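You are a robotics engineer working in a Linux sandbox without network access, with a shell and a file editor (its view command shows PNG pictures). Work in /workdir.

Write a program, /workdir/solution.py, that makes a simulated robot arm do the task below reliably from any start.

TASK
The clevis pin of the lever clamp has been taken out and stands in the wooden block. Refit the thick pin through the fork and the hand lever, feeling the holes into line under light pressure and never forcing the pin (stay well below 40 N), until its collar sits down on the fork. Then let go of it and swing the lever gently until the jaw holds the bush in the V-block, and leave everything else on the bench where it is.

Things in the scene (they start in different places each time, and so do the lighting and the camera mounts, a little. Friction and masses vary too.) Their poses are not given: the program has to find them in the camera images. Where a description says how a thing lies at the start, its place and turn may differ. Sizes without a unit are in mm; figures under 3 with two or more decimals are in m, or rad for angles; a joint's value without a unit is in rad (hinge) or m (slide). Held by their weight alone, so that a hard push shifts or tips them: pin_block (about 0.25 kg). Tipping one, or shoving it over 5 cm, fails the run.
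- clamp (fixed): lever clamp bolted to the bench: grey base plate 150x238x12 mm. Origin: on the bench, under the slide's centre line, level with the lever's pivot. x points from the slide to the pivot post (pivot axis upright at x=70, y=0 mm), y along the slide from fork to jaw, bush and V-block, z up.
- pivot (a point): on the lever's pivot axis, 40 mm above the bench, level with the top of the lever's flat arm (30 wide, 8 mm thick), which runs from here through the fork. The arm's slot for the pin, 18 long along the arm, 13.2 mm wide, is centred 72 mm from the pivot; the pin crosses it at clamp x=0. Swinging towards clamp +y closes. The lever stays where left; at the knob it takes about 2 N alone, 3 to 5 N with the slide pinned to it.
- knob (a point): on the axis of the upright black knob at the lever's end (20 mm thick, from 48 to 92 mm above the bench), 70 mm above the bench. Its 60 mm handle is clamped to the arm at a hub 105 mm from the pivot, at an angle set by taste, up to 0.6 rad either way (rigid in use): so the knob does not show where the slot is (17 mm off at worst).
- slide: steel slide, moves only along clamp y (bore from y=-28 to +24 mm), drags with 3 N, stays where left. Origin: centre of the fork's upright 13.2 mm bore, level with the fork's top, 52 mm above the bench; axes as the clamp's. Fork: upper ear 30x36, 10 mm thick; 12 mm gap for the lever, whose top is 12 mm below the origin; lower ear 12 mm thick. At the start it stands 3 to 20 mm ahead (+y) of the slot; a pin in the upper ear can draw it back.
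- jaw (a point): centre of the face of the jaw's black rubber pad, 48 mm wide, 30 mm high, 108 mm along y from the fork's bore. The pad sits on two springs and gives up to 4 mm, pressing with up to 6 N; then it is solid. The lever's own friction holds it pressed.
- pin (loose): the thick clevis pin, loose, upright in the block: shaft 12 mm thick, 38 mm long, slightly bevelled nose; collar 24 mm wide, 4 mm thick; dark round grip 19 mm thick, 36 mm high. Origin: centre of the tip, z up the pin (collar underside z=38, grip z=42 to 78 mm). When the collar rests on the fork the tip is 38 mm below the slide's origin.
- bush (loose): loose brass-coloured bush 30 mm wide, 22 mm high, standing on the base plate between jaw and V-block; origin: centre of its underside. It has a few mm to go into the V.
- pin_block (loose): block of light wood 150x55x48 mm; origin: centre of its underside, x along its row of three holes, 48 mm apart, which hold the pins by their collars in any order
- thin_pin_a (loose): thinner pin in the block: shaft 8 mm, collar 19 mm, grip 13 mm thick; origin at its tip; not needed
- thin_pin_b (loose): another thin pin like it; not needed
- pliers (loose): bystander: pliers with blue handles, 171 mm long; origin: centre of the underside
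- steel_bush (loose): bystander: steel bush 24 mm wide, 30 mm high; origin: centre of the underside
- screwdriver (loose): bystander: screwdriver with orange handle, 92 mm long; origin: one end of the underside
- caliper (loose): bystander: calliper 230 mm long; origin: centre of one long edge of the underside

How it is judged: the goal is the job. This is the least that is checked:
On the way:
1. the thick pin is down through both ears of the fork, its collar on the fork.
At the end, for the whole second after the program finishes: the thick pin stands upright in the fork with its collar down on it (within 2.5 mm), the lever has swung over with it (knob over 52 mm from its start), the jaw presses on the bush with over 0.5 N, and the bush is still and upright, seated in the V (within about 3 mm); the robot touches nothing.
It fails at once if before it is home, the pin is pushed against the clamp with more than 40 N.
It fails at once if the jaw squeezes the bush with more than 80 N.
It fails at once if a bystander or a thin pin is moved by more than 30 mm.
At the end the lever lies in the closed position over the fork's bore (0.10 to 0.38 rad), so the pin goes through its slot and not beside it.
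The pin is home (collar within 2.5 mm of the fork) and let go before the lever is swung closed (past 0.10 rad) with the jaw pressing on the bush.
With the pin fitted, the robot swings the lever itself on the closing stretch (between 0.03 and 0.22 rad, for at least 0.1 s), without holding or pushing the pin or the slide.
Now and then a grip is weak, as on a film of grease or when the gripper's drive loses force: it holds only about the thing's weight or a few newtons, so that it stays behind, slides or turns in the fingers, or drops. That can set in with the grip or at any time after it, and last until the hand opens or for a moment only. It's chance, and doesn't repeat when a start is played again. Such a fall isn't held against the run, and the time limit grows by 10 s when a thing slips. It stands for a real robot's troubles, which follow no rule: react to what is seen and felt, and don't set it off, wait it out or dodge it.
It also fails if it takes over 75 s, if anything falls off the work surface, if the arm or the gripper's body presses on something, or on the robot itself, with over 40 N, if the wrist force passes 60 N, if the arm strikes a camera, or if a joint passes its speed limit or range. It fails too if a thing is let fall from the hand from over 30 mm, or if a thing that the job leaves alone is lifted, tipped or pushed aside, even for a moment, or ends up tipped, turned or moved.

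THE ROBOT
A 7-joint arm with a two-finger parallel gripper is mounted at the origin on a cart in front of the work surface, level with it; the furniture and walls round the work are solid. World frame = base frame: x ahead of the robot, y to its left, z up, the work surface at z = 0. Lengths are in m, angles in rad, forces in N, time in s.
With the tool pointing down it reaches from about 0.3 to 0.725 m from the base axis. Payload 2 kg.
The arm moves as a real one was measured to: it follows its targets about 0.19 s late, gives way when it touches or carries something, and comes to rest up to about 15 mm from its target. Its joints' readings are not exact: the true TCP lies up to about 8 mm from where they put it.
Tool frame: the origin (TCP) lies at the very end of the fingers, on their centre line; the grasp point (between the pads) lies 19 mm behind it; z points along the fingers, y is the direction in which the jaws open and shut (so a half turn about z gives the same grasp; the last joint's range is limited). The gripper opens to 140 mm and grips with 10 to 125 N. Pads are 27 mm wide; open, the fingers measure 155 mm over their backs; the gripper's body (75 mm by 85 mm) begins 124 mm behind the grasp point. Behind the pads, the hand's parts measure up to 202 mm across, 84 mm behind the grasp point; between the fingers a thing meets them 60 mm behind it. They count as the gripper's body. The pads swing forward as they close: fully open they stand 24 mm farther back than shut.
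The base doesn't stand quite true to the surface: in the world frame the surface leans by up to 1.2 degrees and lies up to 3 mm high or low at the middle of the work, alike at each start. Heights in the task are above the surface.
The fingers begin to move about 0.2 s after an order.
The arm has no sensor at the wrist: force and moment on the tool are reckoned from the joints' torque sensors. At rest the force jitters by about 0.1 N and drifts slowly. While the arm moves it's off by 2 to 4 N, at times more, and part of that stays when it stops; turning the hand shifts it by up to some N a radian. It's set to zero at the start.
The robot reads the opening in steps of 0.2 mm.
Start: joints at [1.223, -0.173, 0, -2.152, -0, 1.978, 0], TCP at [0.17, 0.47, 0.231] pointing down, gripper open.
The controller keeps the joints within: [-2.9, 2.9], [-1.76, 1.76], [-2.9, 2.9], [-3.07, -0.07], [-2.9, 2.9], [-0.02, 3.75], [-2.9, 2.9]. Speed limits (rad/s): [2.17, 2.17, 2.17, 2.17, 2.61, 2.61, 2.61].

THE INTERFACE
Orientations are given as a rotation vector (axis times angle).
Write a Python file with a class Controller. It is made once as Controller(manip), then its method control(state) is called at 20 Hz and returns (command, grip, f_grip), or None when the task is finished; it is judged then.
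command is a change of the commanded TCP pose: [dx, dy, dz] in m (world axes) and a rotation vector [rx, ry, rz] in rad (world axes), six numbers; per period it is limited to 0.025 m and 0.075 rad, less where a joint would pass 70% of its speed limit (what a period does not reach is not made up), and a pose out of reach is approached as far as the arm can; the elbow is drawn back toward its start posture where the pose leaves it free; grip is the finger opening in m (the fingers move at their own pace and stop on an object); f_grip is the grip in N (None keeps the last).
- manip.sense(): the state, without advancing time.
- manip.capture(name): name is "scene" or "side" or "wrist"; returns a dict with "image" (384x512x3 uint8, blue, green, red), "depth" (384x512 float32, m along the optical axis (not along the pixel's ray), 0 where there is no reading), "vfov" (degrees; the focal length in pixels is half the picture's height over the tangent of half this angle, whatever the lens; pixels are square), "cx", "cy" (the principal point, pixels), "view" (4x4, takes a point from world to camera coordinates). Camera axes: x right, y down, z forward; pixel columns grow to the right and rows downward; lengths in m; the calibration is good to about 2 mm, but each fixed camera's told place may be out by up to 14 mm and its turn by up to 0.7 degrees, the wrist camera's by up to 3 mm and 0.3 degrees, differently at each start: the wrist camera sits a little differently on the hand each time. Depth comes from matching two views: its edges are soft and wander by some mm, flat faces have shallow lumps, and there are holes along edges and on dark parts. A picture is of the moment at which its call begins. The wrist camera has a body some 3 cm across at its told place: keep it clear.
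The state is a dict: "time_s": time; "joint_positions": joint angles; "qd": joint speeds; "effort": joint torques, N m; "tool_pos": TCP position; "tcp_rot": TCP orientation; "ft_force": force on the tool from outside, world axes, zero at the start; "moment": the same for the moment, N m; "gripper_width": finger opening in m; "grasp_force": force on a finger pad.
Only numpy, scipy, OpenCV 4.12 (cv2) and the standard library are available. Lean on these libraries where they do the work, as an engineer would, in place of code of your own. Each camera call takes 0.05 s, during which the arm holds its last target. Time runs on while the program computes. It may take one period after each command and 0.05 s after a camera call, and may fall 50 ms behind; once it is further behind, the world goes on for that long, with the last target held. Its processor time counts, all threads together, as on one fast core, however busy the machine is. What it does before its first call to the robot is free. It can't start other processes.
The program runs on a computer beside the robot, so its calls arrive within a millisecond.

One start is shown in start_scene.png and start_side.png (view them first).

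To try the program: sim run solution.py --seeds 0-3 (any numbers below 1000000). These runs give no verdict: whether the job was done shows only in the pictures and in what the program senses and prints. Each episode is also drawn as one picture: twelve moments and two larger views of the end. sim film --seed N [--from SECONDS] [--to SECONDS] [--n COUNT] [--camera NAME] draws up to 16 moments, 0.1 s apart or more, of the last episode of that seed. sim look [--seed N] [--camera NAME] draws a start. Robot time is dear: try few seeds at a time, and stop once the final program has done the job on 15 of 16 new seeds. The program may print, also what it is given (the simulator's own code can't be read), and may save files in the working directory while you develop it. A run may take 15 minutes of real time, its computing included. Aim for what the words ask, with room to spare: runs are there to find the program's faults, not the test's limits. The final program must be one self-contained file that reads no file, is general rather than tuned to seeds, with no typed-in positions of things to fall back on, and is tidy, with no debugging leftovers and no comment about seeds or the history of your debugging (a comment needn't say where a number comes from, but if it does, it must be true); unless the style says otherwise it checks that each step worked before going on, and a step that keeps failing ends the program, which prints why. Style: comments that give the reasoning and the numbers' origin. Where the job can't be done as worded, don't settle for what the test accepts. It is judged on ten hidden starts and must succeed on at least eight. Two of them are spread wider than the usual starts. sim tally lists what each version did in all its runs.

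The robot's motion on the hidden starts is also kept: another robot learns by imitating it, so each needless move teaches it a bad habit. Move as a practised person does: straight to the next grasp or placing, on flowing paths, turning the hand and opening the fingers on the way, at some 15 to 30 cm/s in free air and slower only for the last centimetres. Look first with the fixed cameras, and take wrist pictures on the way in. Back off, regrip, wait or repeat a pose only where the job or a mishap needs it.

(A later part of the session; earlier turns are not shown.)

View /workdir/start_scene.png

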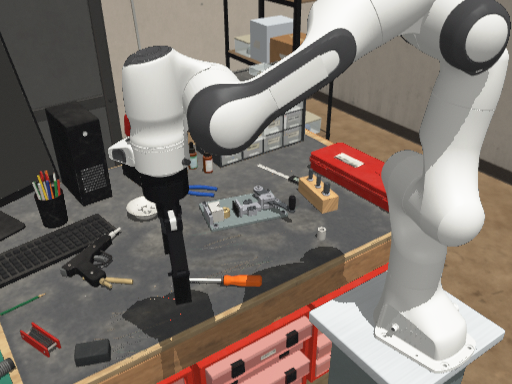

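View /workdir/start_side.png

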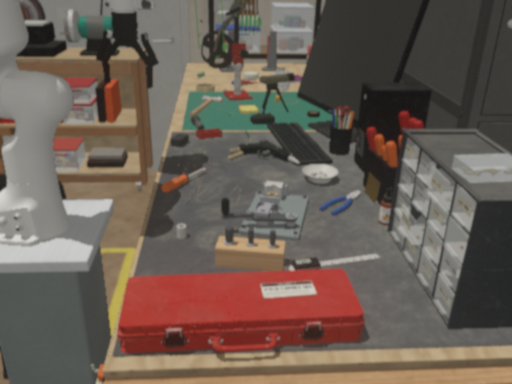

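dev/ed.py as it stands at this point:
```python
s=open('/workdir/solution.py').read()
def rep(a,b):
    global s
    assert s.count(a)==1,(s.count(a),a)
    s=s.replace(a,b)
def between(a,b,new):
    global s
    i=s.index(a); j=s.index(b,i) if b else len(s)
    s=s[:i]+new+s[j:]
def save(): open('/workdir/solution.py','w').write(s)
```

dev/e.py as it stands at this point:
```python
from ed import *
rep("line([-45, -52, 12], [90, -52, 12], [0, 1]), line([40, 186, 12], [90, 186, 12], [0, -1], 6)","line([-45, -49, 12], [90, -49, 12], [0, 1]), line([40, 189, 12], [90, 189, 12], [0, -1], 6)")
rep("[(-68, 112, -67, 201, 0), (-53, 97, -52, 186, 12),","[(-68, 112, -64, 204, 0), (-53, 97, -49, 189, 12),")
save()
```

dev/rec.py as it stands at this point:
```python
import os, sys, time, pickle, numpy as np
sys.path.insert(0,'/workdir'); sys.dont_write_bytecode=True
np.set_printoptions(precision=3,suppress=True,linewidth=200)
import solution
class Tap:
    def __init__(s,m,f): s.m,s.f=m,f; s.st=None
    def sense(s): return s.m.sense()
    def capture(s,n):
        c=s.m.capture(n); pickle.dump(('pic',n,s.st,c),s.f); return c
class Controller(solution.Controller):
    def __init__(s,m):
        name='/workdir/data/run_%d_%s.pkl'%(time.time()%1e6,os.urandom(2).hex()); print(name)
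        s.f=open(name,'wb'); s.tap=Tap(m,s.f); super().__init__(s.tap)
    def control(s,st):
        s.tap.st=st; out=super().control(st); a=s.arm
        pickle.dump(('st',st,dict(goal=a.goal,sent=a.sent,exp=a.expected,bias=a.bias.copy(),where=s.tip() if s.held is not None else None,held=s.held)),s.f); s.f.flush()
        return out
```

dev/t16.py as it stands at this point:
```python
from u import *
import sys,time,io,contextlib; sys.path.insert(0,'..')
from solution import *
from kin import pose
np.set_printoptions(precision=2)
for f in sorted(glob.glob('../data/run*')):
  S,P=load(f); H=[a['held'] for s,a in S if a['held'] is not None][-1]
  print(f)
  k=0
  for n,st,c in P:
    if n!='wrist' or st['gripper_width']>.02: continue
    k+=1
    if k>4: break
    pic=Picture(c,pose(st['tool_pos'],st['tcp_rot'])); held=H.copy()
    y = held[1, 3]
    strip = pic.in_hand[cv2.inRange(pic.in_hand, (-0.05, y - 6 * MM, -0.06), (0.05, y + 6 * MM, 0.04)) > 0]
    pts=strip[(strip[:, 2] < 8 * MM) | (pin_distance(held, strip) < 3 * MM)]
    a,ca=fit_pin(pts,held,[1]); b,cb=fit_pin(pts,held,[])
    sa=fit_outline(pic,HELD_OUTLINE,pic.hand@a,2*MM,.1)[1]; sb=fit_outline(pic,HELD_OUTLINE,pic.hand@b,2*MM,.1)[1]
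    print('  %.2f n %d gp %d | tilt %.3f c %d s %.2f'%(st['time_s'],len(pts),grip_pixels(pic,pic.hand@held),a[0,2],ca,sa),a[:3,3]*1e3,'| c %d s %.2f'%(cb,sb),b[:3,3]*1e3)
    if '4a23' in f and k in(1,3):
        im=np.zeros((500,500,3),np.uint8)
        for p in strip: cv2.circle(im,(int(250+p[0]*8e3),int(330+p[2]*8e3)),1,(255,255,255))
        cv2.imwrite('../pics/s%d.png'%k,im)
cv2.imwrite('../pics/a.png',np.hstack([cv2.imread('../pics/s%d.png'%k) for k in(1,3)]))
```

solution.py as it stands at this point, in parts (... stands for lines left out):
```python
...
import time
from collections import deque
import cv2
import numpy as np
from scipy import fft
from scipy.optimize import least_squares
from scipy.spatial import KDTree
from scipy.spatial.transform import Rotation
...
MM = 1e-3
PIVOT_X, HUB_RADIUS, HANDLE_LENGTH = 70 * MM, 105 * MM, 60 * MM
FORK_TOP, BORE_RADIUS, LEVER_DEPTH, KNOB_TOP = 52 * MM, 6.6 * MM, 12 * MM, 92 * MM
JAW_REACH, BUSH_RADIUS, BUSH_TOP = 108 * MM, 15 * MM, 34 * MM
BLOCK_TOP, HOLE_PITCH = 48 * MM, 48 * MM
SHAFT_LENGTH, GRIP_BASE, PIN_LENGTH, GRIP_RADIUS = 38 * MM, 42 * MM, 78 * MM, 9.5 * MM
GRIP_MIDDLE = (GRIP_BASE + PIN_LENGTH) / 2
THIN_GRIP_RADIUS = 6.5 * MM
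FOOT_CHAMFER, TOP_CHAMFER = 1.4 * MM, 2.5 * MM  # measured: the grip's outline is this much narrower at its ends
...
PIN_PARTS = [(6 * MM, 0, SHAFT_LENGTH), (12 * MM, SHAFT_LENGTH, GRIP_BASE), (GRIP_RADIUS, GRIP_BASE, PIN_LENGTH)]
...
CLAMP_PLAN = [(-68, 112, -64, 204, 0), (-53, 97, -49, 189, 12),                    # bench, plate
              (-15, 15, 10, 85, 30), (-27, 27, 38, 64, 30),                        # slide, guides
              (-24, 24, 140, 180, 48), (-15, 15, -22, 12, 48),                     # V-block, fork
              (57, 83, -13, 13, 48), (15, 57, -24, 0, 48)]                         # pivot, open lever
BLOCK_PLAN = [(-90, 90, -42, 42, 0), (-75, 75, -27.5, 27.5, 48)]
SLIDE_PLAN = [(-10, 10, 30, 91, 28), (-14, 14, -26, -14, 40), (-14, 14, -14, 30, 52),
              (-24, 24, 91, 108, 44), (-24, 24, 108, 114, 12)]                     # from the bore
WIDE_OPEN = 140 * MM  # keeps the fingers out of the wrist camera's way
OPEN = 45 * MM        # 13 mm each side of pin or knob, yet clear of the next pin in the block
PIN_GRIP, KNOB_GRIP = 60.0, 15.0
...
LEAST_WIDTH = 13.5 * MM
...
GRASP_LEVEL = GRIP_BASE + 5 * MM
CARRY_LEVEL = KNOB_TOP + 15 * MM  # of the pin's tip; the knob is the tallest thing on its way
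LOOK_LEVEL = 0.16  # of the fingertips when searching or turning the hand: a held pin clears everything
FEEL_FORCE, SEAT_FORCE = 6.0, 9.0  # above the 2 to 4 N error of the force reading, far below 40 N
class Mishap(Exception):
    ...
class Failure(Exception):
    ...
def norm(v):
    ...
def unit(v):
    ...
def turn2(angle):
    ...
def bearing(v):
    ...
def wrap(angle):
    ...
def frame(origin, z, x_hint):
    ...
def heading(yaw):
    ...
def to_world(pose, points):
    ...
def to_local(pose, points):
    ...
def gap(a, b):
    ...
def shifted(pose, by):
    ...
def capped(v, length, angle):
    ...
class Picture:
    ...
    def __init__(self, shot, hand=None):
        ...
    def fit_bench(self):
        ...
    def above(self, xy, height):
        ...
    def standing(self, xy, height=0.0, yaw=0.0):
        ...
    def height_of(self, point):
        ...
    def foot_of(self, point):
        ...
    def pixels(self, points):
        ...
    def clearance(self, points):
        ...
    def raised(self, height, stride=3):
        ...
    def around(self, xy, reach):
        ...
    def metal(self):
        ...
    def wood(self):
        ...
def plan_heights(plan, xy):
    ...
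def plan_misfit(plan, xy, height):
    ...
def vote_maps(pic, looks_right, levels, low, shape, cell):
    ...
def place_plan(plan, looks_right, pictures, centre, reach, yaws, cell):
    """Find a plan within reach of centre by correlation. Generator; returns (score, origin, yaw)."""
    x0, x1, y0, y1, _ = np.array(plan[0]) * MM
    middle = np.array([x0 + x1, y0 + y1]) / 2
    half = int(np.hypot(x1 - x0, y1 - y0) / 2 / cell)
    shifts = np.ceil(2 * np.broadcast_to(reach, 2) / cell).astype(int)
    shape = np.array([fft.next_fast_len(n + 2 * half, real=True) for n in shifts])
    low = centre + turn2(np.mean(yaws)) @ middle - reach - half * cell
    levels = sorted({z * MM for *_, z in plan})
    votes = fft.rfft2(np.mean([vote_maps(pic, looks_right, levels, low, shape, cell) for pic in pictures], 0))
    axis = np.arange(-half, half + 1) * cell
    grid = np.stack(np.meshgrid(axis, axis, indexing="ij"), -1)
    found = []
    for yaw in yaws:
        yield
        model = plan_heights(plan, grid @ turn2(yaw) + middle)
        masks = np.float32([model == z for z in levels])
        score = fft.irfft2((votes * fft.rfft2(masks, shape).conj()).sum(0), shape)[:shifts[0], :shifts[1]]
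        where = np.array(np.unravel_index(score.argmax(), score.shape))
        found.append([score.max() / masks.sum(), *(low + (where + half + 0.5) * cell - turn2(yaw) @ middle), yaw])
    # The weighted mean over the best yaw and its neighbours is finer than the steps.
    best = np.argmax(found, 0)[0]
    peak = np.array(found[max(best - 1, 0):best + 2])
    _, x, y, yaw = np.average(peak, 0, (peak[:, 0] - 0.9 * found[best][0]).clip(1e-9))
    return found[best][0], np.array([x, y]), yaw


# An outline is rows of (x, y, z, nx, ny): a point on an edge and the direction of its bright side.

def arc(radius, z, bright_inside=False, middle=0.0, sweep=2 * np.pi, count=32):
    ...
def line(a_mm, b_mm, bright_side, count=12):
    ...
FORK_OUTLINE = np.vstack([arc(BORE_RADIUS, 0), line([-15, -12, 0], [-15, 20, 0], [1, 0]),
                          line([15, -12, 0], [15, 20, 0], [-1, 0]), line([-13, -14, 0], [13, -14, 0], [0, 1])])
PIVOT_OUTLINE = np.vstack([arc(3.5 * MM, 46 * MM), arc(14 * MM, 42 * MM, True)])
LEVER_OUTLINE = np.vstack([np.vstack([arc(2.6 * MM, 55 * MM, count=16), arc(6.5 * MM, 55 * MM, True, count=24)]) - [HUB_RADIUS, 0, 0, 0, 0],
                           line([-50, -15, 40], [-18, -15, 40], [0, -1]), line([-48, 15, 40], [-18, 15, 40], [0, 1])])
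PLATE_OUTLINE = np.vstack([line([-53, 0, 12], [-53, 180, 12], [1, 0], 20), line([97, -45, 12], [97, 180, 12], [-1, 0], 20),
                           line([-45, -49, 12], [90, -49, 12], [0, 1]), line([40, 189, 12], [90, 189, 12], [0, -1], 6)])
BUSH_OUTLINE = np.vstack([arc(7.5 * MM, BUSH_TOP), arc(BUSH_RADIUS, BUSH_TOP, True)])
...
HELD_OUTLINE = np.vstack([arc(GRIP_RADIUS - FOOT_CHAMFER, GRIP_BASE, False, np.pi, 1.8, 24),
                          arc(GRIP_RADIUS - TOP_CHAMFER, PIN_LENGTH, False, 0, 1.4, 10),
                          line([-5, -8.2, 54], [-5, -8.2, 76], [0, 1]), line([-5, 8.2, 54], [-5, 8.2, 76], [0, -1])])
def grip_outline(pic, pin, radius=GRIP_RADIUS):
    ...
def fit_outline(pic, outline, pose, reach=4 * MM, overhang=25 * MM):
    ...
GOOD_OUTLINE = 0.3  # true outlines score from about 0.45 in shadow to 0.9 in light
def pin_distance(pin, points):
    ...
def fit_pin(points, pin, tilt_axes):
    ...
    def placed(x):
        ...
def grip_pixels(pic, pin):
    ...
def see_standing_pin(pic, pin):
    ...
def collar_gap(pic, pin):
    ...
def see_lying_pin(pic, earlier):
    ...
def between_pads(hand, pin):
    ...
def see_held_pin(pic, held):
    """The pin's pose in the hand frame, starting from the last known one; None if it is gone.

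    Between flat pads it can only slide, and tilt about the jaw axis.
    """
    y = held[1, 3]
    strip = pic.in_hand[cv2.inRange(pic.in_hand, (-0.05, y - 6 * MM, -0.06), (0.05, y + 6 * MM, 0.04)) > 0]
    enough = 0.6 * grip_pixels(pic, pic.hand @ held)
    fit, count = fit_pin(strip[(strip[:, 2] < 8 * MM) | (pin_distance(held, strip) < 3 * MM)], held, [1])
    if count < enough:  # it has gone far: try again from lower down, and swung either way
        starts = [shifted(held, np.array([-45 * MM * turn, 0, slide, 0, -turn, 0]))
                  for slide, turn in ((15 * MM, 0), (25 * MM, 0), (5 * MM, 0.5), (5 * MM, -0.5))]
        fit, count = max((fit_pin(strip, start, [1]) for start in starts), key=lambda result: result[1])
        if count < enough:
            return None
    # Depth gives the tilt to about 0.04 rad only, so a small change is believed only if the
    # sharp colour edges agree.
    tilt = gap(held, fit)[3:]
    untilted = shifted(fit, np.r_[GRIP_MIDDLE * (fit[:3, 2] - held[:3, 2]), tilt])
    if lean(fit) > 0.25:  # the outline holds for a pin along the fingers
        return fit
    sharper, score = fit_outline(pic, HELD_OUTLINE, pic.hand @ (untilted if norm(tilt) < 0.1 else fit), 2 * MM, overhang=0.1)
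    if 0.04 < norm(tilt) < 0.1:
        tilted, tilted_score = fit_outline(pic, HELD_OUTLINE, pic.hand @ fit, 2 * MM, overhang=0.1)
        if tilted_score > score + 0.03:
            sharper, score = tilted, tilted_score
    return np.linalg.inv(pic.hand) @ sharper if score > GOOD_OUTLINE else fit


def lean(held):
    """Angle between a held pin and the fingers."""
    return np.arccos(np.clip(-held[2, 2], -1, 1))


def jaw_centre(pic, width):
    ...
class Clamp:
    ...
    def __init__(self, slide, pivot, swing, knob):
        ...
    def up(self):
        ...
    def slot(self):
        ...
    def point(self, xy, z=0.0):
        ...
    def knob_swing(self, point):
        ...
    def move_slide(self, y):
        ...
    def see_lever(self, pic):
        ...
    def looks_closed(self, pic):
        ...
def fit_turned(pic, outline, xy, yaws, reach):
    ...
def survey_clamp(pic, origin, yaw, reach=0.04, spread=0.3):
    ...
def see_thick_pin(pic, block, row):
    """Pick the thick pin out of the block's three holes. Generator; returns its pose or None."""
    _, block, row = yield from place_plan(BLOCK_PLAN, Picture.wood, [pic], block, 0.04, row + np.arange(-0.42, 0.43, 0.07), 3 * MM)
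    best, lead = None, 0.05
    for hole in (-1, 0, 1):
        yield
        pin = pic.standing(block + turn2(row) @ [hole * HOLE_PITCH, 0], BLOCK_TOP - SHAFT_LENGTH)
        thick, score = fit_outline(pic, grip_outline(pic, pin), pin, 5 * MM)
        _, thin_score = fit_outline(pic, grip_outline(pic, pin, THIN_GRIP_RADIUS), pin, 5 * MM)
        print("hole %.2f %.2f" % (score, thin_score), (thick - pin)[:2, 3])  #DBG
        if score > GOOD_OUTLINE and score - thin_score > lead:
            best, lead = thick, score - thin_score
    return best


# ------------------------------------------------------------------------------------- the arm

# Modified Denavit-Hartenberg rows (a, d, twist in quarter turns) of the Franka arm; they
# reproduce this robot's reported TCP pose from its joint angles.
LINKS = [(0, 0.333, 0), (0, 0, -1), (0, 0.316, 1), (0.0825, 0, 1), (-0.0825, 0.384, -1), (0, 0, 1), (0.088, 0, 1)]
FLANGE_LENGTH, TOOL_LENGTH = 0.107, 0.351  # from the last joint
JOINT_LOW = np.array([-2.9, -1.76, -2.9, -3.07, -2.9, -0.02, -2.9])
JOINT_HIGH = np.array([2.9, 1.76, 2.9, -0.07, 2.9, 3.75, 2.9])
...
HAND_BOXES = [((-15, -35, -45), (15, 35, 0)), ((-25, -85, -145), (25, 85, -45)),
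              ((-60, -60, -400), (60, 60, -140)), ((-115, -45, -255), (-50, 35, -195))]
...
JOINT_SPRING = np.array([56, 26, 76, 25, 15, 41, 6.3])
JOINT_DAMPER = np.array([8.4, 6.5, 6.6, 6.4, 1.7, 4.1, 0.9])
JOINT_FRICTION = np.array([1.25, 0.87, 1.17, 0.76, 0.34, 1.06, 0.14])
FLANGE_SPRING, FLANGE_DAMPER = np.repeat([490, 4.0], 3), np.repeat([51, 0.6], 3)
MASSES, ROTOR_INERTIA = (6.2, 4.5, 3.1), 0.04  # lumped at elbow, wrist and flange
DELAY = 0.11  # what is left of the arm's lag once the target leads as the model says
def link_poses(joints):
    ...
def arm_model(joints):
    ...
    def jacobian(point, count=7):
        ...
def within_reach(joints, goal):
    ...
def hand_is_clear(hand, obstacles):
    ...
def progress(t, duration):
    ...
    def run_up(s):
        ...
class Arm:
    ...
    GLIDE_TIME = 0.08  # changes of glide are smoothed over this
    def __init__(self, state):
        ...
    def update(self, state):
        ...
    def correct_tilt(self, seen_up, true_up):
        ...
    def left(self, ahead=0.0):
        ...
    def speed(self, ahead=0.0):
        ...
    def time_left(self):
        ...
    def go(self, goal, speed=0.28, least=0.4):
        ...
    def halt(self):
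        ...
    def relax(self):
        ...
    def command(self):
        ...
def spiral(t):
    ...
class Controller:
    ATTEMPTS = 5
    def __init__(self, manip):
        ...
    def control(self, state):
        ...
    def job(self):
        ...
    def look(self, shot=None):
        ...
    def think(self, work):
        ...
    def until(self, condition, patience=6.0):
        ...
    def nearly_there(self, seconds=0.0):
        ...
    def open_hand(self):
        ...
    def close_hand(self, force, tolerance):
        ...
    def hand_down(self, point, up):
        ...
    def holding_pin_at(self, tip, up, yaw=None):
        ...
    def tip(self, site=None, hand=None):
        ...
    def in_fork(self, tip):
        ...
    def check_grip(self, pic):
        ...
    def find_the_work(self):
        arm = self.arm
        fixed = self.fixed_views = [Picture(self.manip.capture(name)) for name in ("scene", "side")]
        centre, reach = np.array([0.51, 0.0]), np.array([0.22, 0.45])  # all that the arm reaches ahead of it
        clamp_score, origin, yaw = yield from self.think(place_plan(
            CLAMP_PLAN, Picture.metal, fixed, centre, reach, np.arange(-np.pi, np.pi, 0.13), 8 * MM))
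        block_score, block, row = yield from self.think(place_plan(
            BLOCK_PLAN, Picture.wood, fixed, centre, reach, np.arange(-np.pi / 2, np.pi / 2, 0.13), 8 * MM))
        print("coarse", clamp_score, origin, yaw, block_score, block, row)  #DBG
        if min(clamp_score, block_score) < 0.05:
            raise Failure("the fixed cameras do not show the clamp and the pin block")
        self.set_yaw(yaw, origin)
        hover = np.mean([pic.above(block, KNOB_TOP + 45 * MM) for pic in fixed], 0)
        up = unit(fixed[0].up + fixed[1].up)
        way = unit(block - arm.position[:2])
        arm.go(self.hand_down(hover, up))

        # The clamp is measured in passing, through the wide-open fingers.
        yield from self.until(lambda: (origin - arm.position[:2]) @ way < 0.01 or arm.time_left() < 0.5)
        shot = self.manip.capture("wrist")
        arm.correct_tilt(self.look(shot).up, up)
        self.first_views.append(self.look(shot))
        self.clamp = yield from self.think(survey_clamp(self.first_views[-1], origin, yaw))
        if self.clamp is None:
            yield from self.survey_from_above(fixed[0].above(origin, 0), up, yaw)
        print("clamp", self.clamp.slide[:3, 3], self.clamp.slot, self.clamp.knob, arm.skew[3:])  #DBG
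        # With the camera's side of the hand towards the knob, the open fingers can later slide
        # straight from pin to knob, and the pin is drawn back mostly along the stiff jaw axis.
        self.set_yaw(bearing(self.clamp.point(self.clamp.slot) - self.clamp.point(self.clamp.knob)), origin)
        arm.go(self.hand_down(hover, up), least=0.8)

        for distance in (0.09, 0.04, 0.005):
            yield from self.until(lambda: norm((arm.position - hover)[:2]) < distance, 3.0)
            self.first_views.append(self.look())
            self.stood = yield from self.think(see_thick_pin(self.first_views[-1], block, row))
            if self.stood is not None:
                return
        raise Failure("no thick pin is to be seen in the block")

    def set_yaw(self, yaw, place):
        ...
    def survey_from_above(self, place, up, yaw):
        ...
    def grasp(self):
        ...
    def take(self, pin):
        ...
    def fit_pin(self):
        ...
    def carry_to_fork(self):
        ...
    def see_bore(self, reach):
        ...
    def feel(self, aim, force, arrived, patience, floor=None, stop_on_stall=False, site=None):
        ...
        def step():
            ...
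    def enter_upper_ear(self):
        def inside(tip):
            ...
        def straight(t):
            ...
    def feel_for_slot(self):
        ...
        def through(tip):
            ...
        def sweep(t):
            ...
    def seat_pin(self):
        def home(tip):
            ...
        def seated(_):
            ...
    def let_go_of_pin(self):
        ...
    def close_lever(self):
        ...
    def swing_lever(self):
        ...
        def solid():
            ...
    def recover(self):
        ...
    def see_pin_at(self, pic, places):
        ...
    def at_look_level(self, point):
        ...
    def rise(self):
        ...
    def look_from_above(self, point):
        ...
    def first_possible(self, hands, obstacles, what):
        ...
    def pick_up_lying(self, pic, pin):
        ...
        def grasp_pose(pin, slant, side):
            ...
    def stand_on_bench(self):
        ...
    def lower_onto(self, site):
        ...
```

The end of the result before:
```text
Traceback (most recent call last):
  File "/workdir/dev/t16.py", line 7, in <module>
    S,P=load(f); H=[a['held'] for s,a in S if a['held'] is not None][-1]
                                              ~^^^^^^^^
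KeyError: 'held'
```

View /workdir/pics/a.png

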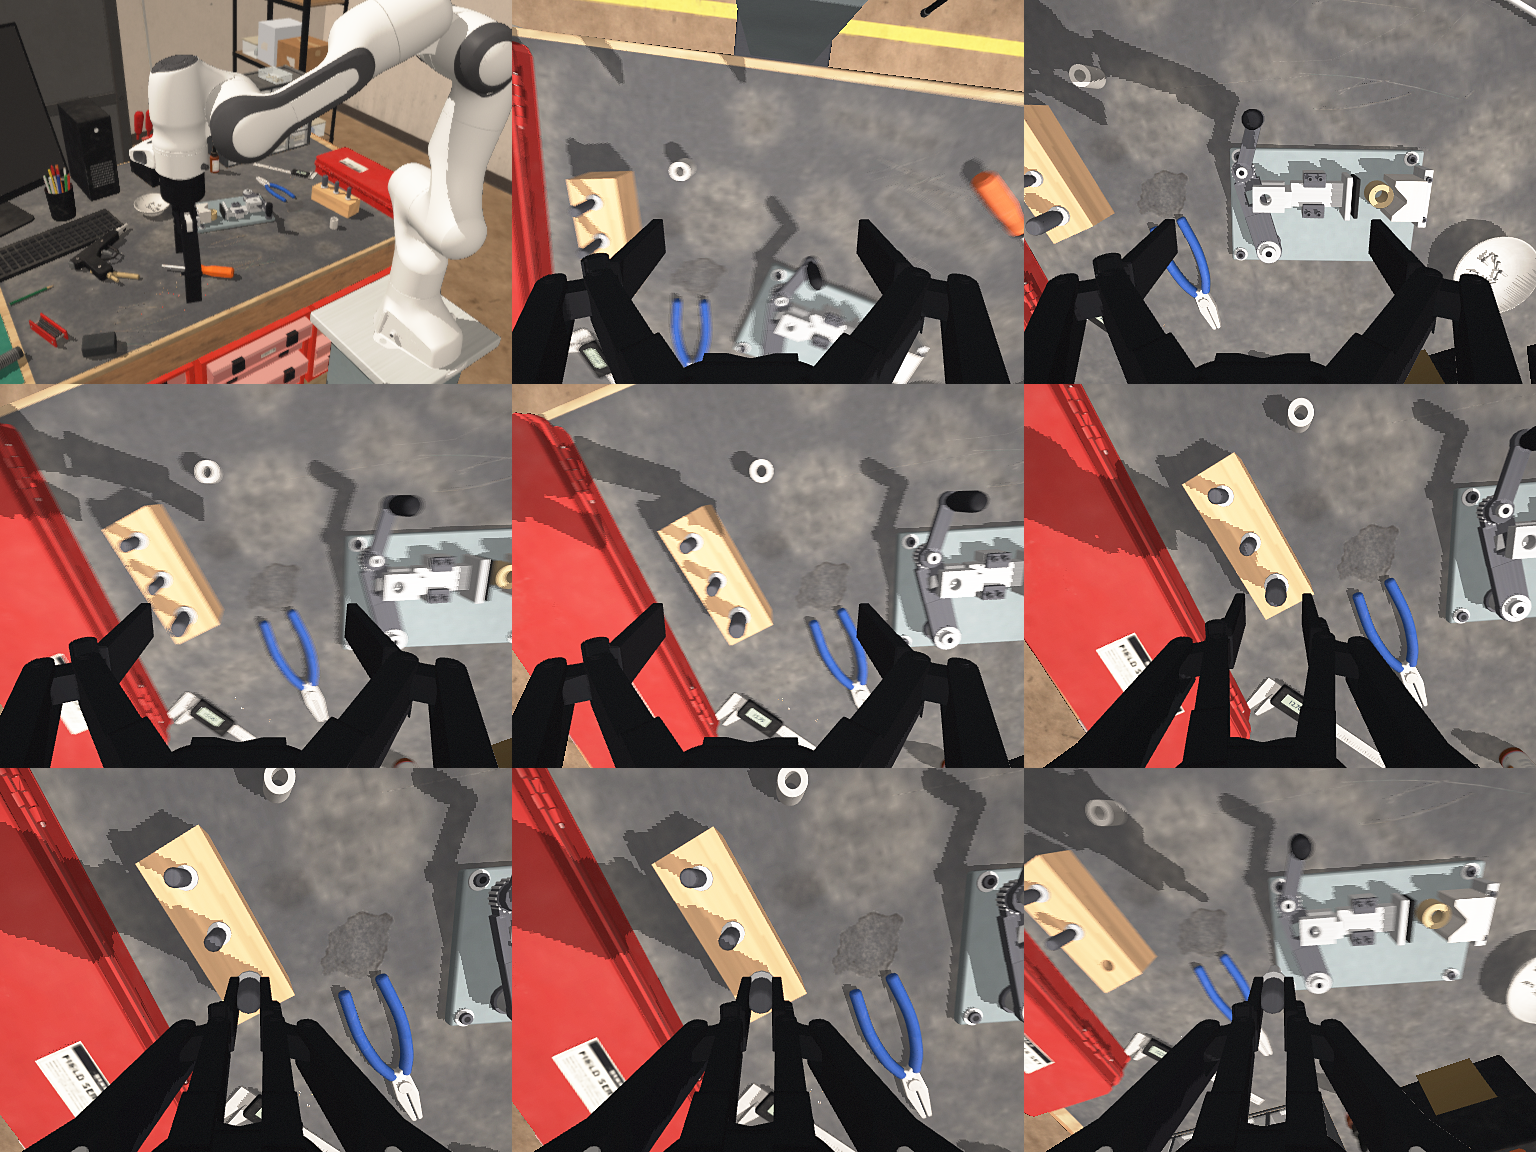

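```bash
cd /workdir/dev; sed -i "s/sorted(glob.glob('..\/data\/run\*'))/sorted(glob.glob('..\/data\/run*'))[1:]/; s/if a\['held'\] is/if a.get('held') is/" t16.py; OMP_NUM_THREADS=1 python t16.py
```

```text
../data/run_225264.pkl
  4.90 n 1117 gp 569 | tilt 0.006 c 655 s 0.76 [-0.17 -1.56 47.44] | c 656 s 0.80 [ 0.24 -1.58 47.42]
  5.45 n 778 gp 569 | tilt 0.002 c 624 s 0.79 [ 0.29 -2.01 47.6 ] | c 623 s 0.80 [ 0.4  -2.03 47.6 ]
  6.45 n 684 gp 569 | tilt 0.001 c 603 s 0.79 [ 0.15 -1.46 47.52] | c 603 s 0.80 [ 0.25 -1.45 47.51]
  6.90 n 695 gp 569 | tilt -0.004 c 639 s 0.79 [ 0.42 -1.28 47.54] | c 638 s 0.78 [ 0.21 -1.29 47.55]
../data/run_225447.pkl
  4.85 n 1383 gp 579 | tilt 0.021 c 688 s 0.69 [-2.06 -0.7  45.69] | c 682 s 0.77 [-0.83 -0.76 45.64]
  5.35 n 729 gp 579 | tilt 0.002 c 666 s 0.78 [-0.78 -1.02 45.7 ] | c 667 s 0.79 [-0.74 -1.02 45.7 ]
  6.15 n 711 gp 579 | tilt 0.002 c 654 s 0.78 [-0.76 -0.64 45.59] | c 654 s 0.78 [-0.76 -0.64 45.59]
  6.65 n 709 gp 579 | tilt 0.001 c 635 s 0.77 [-0.74 -0.6  45.78] | c 635 s 0.77 [-0.77 -0.6  45.78]
../data/run_225894_b011.pkl
  5.48 n 1018 gp 577 | tilt 0.206 c 518 s 0.72 [-14.47  -0.98  45.2 ] | c 635 s 0.84 [-0.56 -1.1  46.11]
  5.88 n 713 gp 577 | tilt -0.021 c 612 s 0.83 [ 1.1  -0.95 45.98] | c 614 s 0.85 [-0.39 -0.97 46.01]
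  6.93 n 696 gp 577 | tilt 0.002 c 621 s 0.83 [-0.55 -1.33 45.93] | c 623 s 0.83 [-0.6  -1.32 45.93]
  7.43 n 683 gp 577 | tilt -0.001 c 615 s 0.87 [-0.42 -1.65 46.  ] | c 614 s 0.86 [-0.62 -1.66 46.01]
../data/run_225895_3582.pkl
  4.90 n 1476 gp 576 | tilt 0.026 c 650 s 0.73 [-1.7  -0.16 45.82] | c 643 s 0.85 [-0.09 -0.17 45.81]
  5.30 n 1020 gp 576 | tilt -0.012 c 626 s 0.86 [ 0.68  0.03 45.93] | c 628 s 0.85 [-0.05  0.03 45.96]
  6.75 n 701 gp 576 | tilt 0.006 c 643 s 0.79 [-0.7  -0.03 45.9 ] | c 645 s 0.81 [-0.33 -0.05 45.89]
  7.25 n 706 gp 576 | tilt 0.010 c 640 s 0.82 [-0.77 -0.01 45.84] | c 639 s 0.85 [-0.18 -0.04 45.81]
../data/run_225895_c100.pkl
  5.03 n 978 gp 575 | tilt 0.005 c 639 s 0.78 [-0.4  -1.54 46.28] | c 639 s 0.81 [-0.1  -1.52 46.26]
  5.43 n 725 gp 575 | tilt -0.021 c 610 s 0.85 [ 1.49 -1.53 46.13] | c 606 s 0.85 [ 0.2  -1.53 46.2 ]
  6.88 n 686 gp 575 | tilt 0.005 c 614 s 0.83 [-0.2  -1.52 46.14] | c 611 s 0.85 [ 0.14 -1.48 46.13]
  7.38 n 699 gp 575 | tilt -0.001 c 637 s 0.83 [ 0.11 -1.64 46.18] | c 637 s 0.83 [ 0.04 -1.63 46.19]
../data/run_225895_f735.pkl
  4.80 n 808 gp 572 | tilt 0.006 c 666 s 0.83 [-0.08 -0.39 46.66] | c 661 s 0.86 [ 0.23 -0.38 46.65]
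  5.20 n 690 gp 572 | tilt -0.005 c 634 s 0.87 [ 0.77 -0.3  46.66] | c 632 s 0.84 [ 0.39 -0.33 46.69]
  6.35 n 685 gp 572 | tilt 0.020 c 631 s 0.78 [-0.81 -0.58 46.64] | c 623 s 0.85 [ 0.34 -0.61 46.63]
  6.85 n 701 gp 572 | tilt 0.013 c 634 s 0.80 [-0.57  0.32 46.55] | c 625 s 0.87 [ 0.16  0.28 46.53]
../data/run_226749_4a23.pkl
  8.00 n 1150 gp 579 | tilt 0.286 c 465 s 0.49 [-20.75  -1.35  43.84] | c 637 s 0.88 [-0.95 -1.63 45.57]
  8.35 n 699 gp 579 | tilt -0.010 c 636 s 0.91 [ 0.22 -1.08 45.64] | c 638 s 0.86 [-0.7  -1.23 45.68]
  9.70 n 688 gp 579 | tilt 0.005 c 632 s 0.87 [-0.71 -1.47 45.59] | c 632 s 0.87 [-0.74 -1.47 45.59]
  10.20 n 686 gp 579 | tilt 0.007 c 625 s 0.87 [-0.71 -1.68 45.67] | c 624 s 0.87 [-0.63 -1.68 45.67]
../data/run_226749_a516.pkl
  4.90 n 884 gp 576 | tilt 0.016 c 637 s 0.79 [-1.05 -0.12 46.08] | c 633 s 0.86 [-0.08 -0.09 46.04]
  5.30 n 674 gp 576 | tilt -0.005 c 608 s 0.89 [ 0.12 -0.3  46.1 ] | c 608 s 0.88 [-0.19 -0.3  46.11]
  6.85 n 683 gp 576 | tilt 0.007 c 625 s 0.86 [-0.43 -0.32 46.01] | c 621 s 0.88 [-0.04 -0.32 45.98]
  7.35 n 682 gp 576 | tilt -0.002 c 627 s 0.86 [-0.13  0.01 45.96] | c 629 s 0.86 [-0.24 -0.01 45.97]
../data/run_226749_fcd5.pkl
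  5.00 n 1080 gp 578 | tilt 0.041 c 645 s 0.60 [-2.66 -3.38 45.89] | c 636 s 0.72 [-0.16 -3.07 45.83]
  5.35 n 696 gp 578 | tilt 0.017 c 630 s 0.65 [-0.45 -2.23 45.65] | c 627 s 0.73 [ 0.54 -2.17 45.62]
  7.00 n 699 gp 578 | tilt 0.002 c 648 s 0.69 [ 0.22 -2.75 45.83] | c 648 s 0.69 [ 0.23 -2.75 45.83]
  7.45 n 698 gp 578 | tilt 0.006 c 642 s 0.67 [ 0.06 -3.03 45.75] | c 642 s 0.70 [ 0.32 -3.03 45.75]
../data/run_226749_fd1a.pkl
  5.00 n 1363 gp 578 | tilt 0.026 c 667 s 0.75 [-1.29  2.11 45.34] | c 662 s 0.86 [ 0.28  2.08 45.29]
  5.35 n 850 gp 578 | tilt -0.007 c 645 s 0.87 [ 0.85  1.54 45.32] | c 646 s 0.87 [ 0.42  1.59 45.34]
  7.00 n 714 gp 578 | tilt 0.008 c 650 s 0.84 [-0.26  2.37 45.24] | c 649 s 0.84 [ 0.25  2.31 45.25]
  7.50 n 715 gp 578 | tilt 0.014 c 662 s 0.78 [-0.41  2.12 45.16] | c 654 s 0.84 [ 0.41  2.04 45.17]
```

```bash
cd /workdir/dev; cat > e.py <<'E'
from ed import *
between('''    enough = 0.6 * grip_pixels(pic, pic.hand @ held)''','''def lean(held)''','''    points = strip[(strip[:, 2] < 3 * MM) | (pin_distance(held, strip) < 3 * MM)]  # leaves out what lies beyond
    slid, slid_count = fit_pin(points, held, [])
    tilted, count = fit_pin(points, slid, [1])
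    enough = 0.6 * grip_pixels(pic, pic.hand @ held)
    if max(count, slid_count) < enough:  # it has gone far: try again from lower down, and swung either way
        starts = [shifted(held, np.array([-45 * MM * turn, 0, slide, 0, -turn, 0]))
                  for slide, turn in ((15 * MM, 0), (25 * MM, 0), (5 * MM, 0.5), (5 * MM, -0.5))]
        tilted, count = max((fit_pin(strip, start, [1]) for start in starts), key=lambda result: result[1])
        if count < enough:
            return None
    # Depth gives the tilt to about 0.04 rad only. A change of tilt is believed if it fits the
    # depth clearly better, or just as well and the sharp colour edges better.
    if count > 1.05 * slid_count:
        options = [tilted]
    elif count > 0.97 * slid_count and norm(gap(tilted, slid)[3:]) > 0.04:
        options = [slid, tilted]
    else:
        options = [slid]
    if lean(options[0]) > 0.25:  # the outline holds only for a pin along the fingers
        return options[0]
    fits = [fit_outline(pic, HELD_OUTLINE, pic.hand @ pin, 2 * MM, overhang=0.1) for pin in options]
    sharper, score = fits[-1] if fits[-1][1] > fits[0][1] + 0.03 else fits[0]
    return np.linalg.inv(pic.hand) @ sharper if score > GOOD_OUTLINE else options[0]


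''')
between('''    best, lead = None, 0.05''','''# ------------------------------------------------------------------------------------- the arm''','''    found = []
    for hole in (-1, 0, 1):
        yield
        pin = pic.standing(block + turn2(row) @ [hole * HOLE_PITCH, 0], BLOCK_TOP - SHAFT_LENGTH)
        thick, score = fit_outline(pic, grip_outline(pic, pin), pin, 5 * MM)
        _, thin_score = fit_outline(pic, grip_outline(pic, pin, THIN_GRIP_RADIUS), pin, 5 * MM)
        print("hole %.2f %.2f" % (score, thin_score), (thick - pin)[:2, 3])  #DBG
        if max(score, thin_score) > GOOD_OUTLINE:
            found.append((score - thin_score, thick))
    found.sort(key=lambda entry: -entry[0])
    # In a sharp picture the right outline leads by some 0.4. Motion blur shrinks that, but the
    # thick pin still stands out when all three can be compared.
    if found and (found[0][0] > 0.2 or (len(found) == 3 and found[0][0] > found[1][0] + 0.2)):
        return found[0][1]
    return None


''')
between('''        way = unit(block - arm.position[:2])''','''        shot = self.manip.capture("wrist")''','''        over = np.mean([pic.above(origin, LOOK_LEVEL) for pic in fixed], 0)

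        # The way to the block curves over the clamp, which is measured in passing, through the
        # wide-open fingers.
        arm.go(self.hand_down(over - 40 * MM * heading(self.yaw), up))
        yield from self.nearly_there(0.7)
        turning = arm.time
        arm.go(self.hand_down(hover, up))
        yield from self.until(lambda: arm.time > turning + 0.35)
''')
save()
E
python e.py; cd ..; sim run dev/rec.py --seeds 11,13,14,15 | grep -v '^        \['
```

```text
seed 11: stopped at 31.30 s: the program stopped with an error, or used up its computing time (31.3 s)
  peaks (forces smoothed over 0.04 s; joint_speed as a share of its limit): {'wrist_N': 10.5, 'joint_speed': 0.26}
  printed:
    Traceback (most recent call last):
      File "/workdir/dev/rec.py", line 15, in control
        s.tap.st=st; out=super().control(st); a=s.arm
                         ~~~~~~~~~~~~~~~^^^^
      File "/workdir/solution.py", line 775, in control
        next(self.steps)
        ~~~~^^^^^^^^^^^^
      File "/workdir/solution.py", line 790, in job
        yield from self.fit_pin()
      File "/workdir/solution.py", line 977, in fit_pin
        yield from self.feel_for_slot()
      File "/workdir/solution.py", line 1081, in feel_for_slot
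        or (yield from self.feel(sweep, FEEL_FORCE, through, 6.0))):
            ^^^^^^^^^^^^^^^^^^^^^^^^^^^^^^^^^^^^^^^^^^^^^^^^^^^^^
      File "/workdir/solution.py", line 1049, in feel
        yield from self.until(step, patience)
      File "/workdir/solution.py", line 819, in until
        while not condition():
                  ~~~~~~~~~^^
      File "/workdir/solution.py", line 1030, in step
        self.check_grip(self.look())
                        ~~~~~~~~~^^
      File "/workdir/solution.py", line 802, in look
        shot, arm = shot or self.manip.capture("wrist"), self.arm
                            ~~~~~~~~~~~~~~~~~~^^^^^^^^^
      File "/workdir/dev/rec.py", line 9, in capture
        c=s.m.capture(n); pickle.dump(('pic',n,s.st,c),s.f); return c
                          ~~~~~~~~~~~^^^^^^^^^^^^^^^^^^^^^^
    OSError: [Errno 27] File too large
    /workdir/data/run_227063_edfa.pkl
    coarse 0.5261638 [0.573 0.042] -0.28159265358979546 1.1042395 [ 0.486 -0.206] 0.20840190907519673
    survey 1.09 0.61 0.50 0.51 0.33 [0.583 0.028] yaw -0.292 rough -0.125 swing -0.169 [0.071 0.003] 187
    clamp [0.583 0.025 0.055] [ 0.    -0.009] [-0.091 -0.007] [ 0.013  0.011 -0.   ]
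    hole 0.43 0.77 [-0.002 -0.004]
    hole 0.47 0.66 [-0.    -0.005]
    hole 0.54 0.51 [ 0.002 -0.002]
    pin [ 0.536 -0.208  0.014] 0.00981033912307227 [ 0.001  0.002 -0.   ]
    5.30 held [ 0.477 -1.972 45.241] 0.001602213497345329 [-0.896 -0.866 45.506]
    6.95 bore 0.53 [582.621  27.726  55.699] [  1.871 -47.032  52.315]
    7.45 bore 0.79 [582.62   28.027  55.683] [ 0.747 -1.083 38.358]
    7.70 bore 0.88 [583.001  28.281  55.712] [ 0.449 -1.731 20.762]
    8.90 MOVED [-0.899 -1.656 43.835] 0.03371680305172453
    9.10 MOVED [-0.252 -1.588 50.541] 0.03371680305172454
    9.10 feel [  0.004  -0.106 -12.309] [-2.143 -0.547  1.447] True
    9.65 MOVED [-1.347 -2.142 51.383] 0.03371680305172454
    9.75 feel [ 1.267 -5.459 -8.941] [-0.037  4.771  1.558] True
    10.75 feel [  0.899  -8.408 -12.402] [1.035 4.998 4.042] False
    11.30 MOVED [-2.502 -2.101 51.251] 0.05865705515244001
    16.80 feel [ -0.02   -9.03  -12.362] [-0.943 -3.666  5.887] False
    At 16.8 s: the pin does not find the lever's slot
    pin [0.581 0.02  0.044] 0.03996547554024409 [ 0.001  0.003 -0.   ]
    18.55 held [ 1.21  -2.021 47.766] -0.0034047907472244295 [ 0.247 -2.575 47.734]
    18.55 feel [  1.261   0.    -12.191] [0. 0. 0.] True
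    18.85 feel [  1.625  -0.077 -12.397] [-1.564  1.207  5.149] False
    20.70 MOVED [-0.03  -2.003 47.937] 0.02461021646522818
    24.90 feel [  0.052  -2.647 -12.491] [-4.461 -4.154  5.076] False
    At 24.9 s: the pin does not find the lever's slot
    pin [0.582 0.017 0.043] 0.03978045322152972 [ 0.001  0.002 -0.   ]
    26.50 held [-1.248 -2.034 47.024] 0.07019027016639726 [ 0.63  -1.917 47.074]
    26.50 feel [  0.404  -0.    -12.32 ] [0. 0. 0.] True
    26.80 feel [  1.165   0.32  -12.501] [-0.885  1.082  4.5  ] False
seed 13: ran (17.1 s)
  peaks (forces smoothed over 0.04 s; joint_speed as a share of its limit): {'wrist_N': 13.0, 'joint_speed': 0.31}
  printed:
    /workdir/data/run_227065_ffc9.pkl
    coarse 0.4326164 [0.509 0.118] -0.15159265358979557 0.8301356 [ 0.502 -0.13 ] 0.05708513592706481
    survey 1.05 0.64 0.72 0.86 0.73 [0.521 0.112] yaw -0.156 rough -0.306 swing -0.309 [0.07  0.002] 198
    clamp [0.523 0.11  0.059] [ 0.   -0.02] [-0.09  -0.019] [ 0.012  0.009 -0.   ]
    hole 0.39 0.91 [0.001 0.005]
    hole 0.85 0.42 [-0.     0.001]
    hole 0.42 0.90 [0.004 0.002]
    pin [ 0.507 -0.133  0.017] 0.009812199886420948 [ 0.     0.003 -0.   ]
    5.00 held [ 0.528 -2.531 45.812] 7.334453360237817e-05 [-0.695 -1.135 46.01 ]
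    6.75 bore 0.73 [522.689 109.386  59.141] [  2.407 -41.837  51.437]
    7.25 bore 0.66 [522.74  110.14   59.067] [ 0.548 -0.258 38.768]
    7.50 bore 0.59 [522.861 110.321  59.065] [-0.058 -0.773 20.373]
    8.70 MOVED [ 0.59  -2.554 49.882] 7.334453360237831e-05
    8.70 feel [ 0.296  0.542 -9.682] [ 1.473 -1.097 -0.112] True
    9.40 feel [  0.685 -16.181  -9.194] [ 1.16   2.041 -2.674] True
    10.20 feel [  0.691 -19.795 -17.965] [2.122 2.041 0.733] True
    10.90 feel [  1.001 -19.453 -35.169] [ 2.635  2.659 -0.758] True
    11.05 feel [  1.268 -19.306 -38.479] [0.803 3.145 6.367] True
    home (np.float64(-2.0900749279989528e-05), array([  1.315, -18.898, -38.353])) [  0.    -20.285]
    0.207/0.7 0.217/1.3 0.226/2.0 0.234/1.4 0.241/0.6 0.250/0.5 0.256/1.2 0.258/1.8 0.258/2.7 0.261/3.8 0.264/5.5 0.266/7.6 bush 0.45 aside -2.7 play -3.9 swing 0.264 collar -0.3
seed 14: ran (17.4 s)
  peaks (forces smoothed over 0.04 s; joint_speed as a share of its limit): {'wrist_N': 11.17, 'joint_speed': 0.31}
  printed:
    /workdir/data/run_227063_02a8.pkl
    coarse 0.47333923 [0.557 0.078] -0.15159265358979557 1.2499512 [ 0.501 -0.166] -0.1697100900290951
    survey 1.05 0.50 0.55 0.87 0.70 [0.565 0.067] yaw -0.203 rough -0.254 swing -0.269 [0.07  0.004] 220
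    clamp [0.567 0.063 0.059] [ 0.    -0.015] [-0.092 -0.029] [ 0.022  0.003 -0.   ]
    hole 0.86 0.43 [-0.001  0.001]
    hole 0.52 0.90 [0.002 0.001]
    hole 0.55 0.87 [-0.002 -0.004]
    pin [ 0.459 -0.173  0.018] 0.009815227966398967 [0.    0.002 0.   ]
    5.00 held [-0.711 -1.488 47.254] 0.0020373899348461364 [-1.646 -1.541 46.862]
    6.80 bore 0.55 [566.858  62.318  59.336] [ -8.504 -41.721  50.882]
    7.30 bore 0.80 [566.874  62.786  59.038] [-0.854  0.119 38.924]
    7.55 bore 0.80 [567.009  63.096  58.965] [-0.68   0.179 20.852]
    9.10 feel [ 0.418  0.787 -5.998] [-0.6    0.818  1.277] True
    9.65 feel [  0.776 -10.888  -9.496] [-0.167  3.747  0.696] True
    10.50 feel [  0.846 -15.008 -18.204] [-0.03   1.808  0.4  ] True
    11.35 feel [  0.889 -14.69  -36.06 ] [ 0.172  2.079 -0.202] True
    11.60 feel [  1.531 -14.545 -38.981] [-0.164  1.757  4.723] True
    home (np.float64(-0.0006184203473890842), array([  1.466, -14.367, -38.99 ])) [  0.    -15.521]
    0.209/1.0 0.221/1.6 0.230/2.3 0.237/2.5 0.243/3.2 0.250/3.3 0.256/4.1 0.258/5.3 0.259/6.3 0.261/7.4 bush 0.39 aside -4.2 play -3.7 swing 0.258 collar -0.6
seed 15: ran (18.4 s)
  peaks (forces smoothed over 0.04 s; joint_speed as a share of its limit): {'wrist_N': 11.57, 'joint_speed': 0.35}
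  printed:
    /workdir/data/run_227063_fc39.pkl
    coarse 0.33549798 [0.581 0.066] -0.281169308551029 0.99584746 [ 0.529 -0.086] 0.08187986888991065
    survey 1.03 0.48 0.48 0.48 0.26 [0.596 0.056] yaw -0.294 rough -0.054 swing -0.132 [ 0.072 -0.002] 240
    survey 1.08 0.51 0.71 0.84 0.69 [0.597 0.06 ] yaw -0.282 rough -0.242 swing -0.257 [0.07  0.002] 276
    clamp [0.597 0.057 0.058] [ 0.    -0.016] [-0.089 -0.042] [ 0.023  0.013 -0.   ]
    hole 0.52 0.49 [0.001 0.001]
    hole 0.33 0.55 [0.004 0.004]
    hole 0.34 0.52 [-0.003 -0.004]
    pin [ 0.49  -0.099  0.017] 0.010177423791836499 [-0.    -0.001 -0.   ]
    6.70 held [ 0.974  2.119 46.826] 0.0011357774290088613 [-0.825  1.374 46.872]
    8.20 bore 0.57 [598.786  59.819  58.041] [-14.675 -47.411  51.411]
    8.70 bore 0.80 [597.054  58.245  57.91 ] [-2.908 -0.814 38.821]
    8.90 bore 0.82 [597.042  58.319  57.997] [-0.336  2.002 23.971]
    10.15 feel [ 0.615  0.316 -6.324] [-0.767  1.373  2.029] True
    10.65 feel [  1.2   -12.158  -9.245] [ 1.49   3.462 -1.329] True
    11.55 feel [  0.722 -16.901 -18.531] [ 0.702  0.512 -0.121] True
    12.35 feel [  0.918 -16.583 -35.639] [0.301 0.507 2.073] True
    12.45 feel [  1.191 -16.419 -38.211] [-0.561  1.11   7.157] True
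    home (np.float64(0.00010432131785786947), array([  1.257, -15.986, -37.919])) [  0.    -16.428]
    0.203/0.3 0.217/0.2 0.229/0.5 0.236/1.4 0.241/2.1 0.246/2.1 0.254/2.4 0.263/3.0 0.273/4.0 0.277/4.5 0.277/4.9 0.277/5.7 0.280/7.0 0.283/8.0 bush 0.56 aside -2.7 play -3.9 swing 0.254 collar -0.0
seed 11 drawn, picture: /workdir/pics/film_35_11.png
seed 13 drawn, picture: /workdir/pics/film_35_13.png
seed 14 drawn, picture: /workdir/pics/film_35_14.png
seed 15 drawn, picture: /workdir/pics/film_35_15.png
4 run
```

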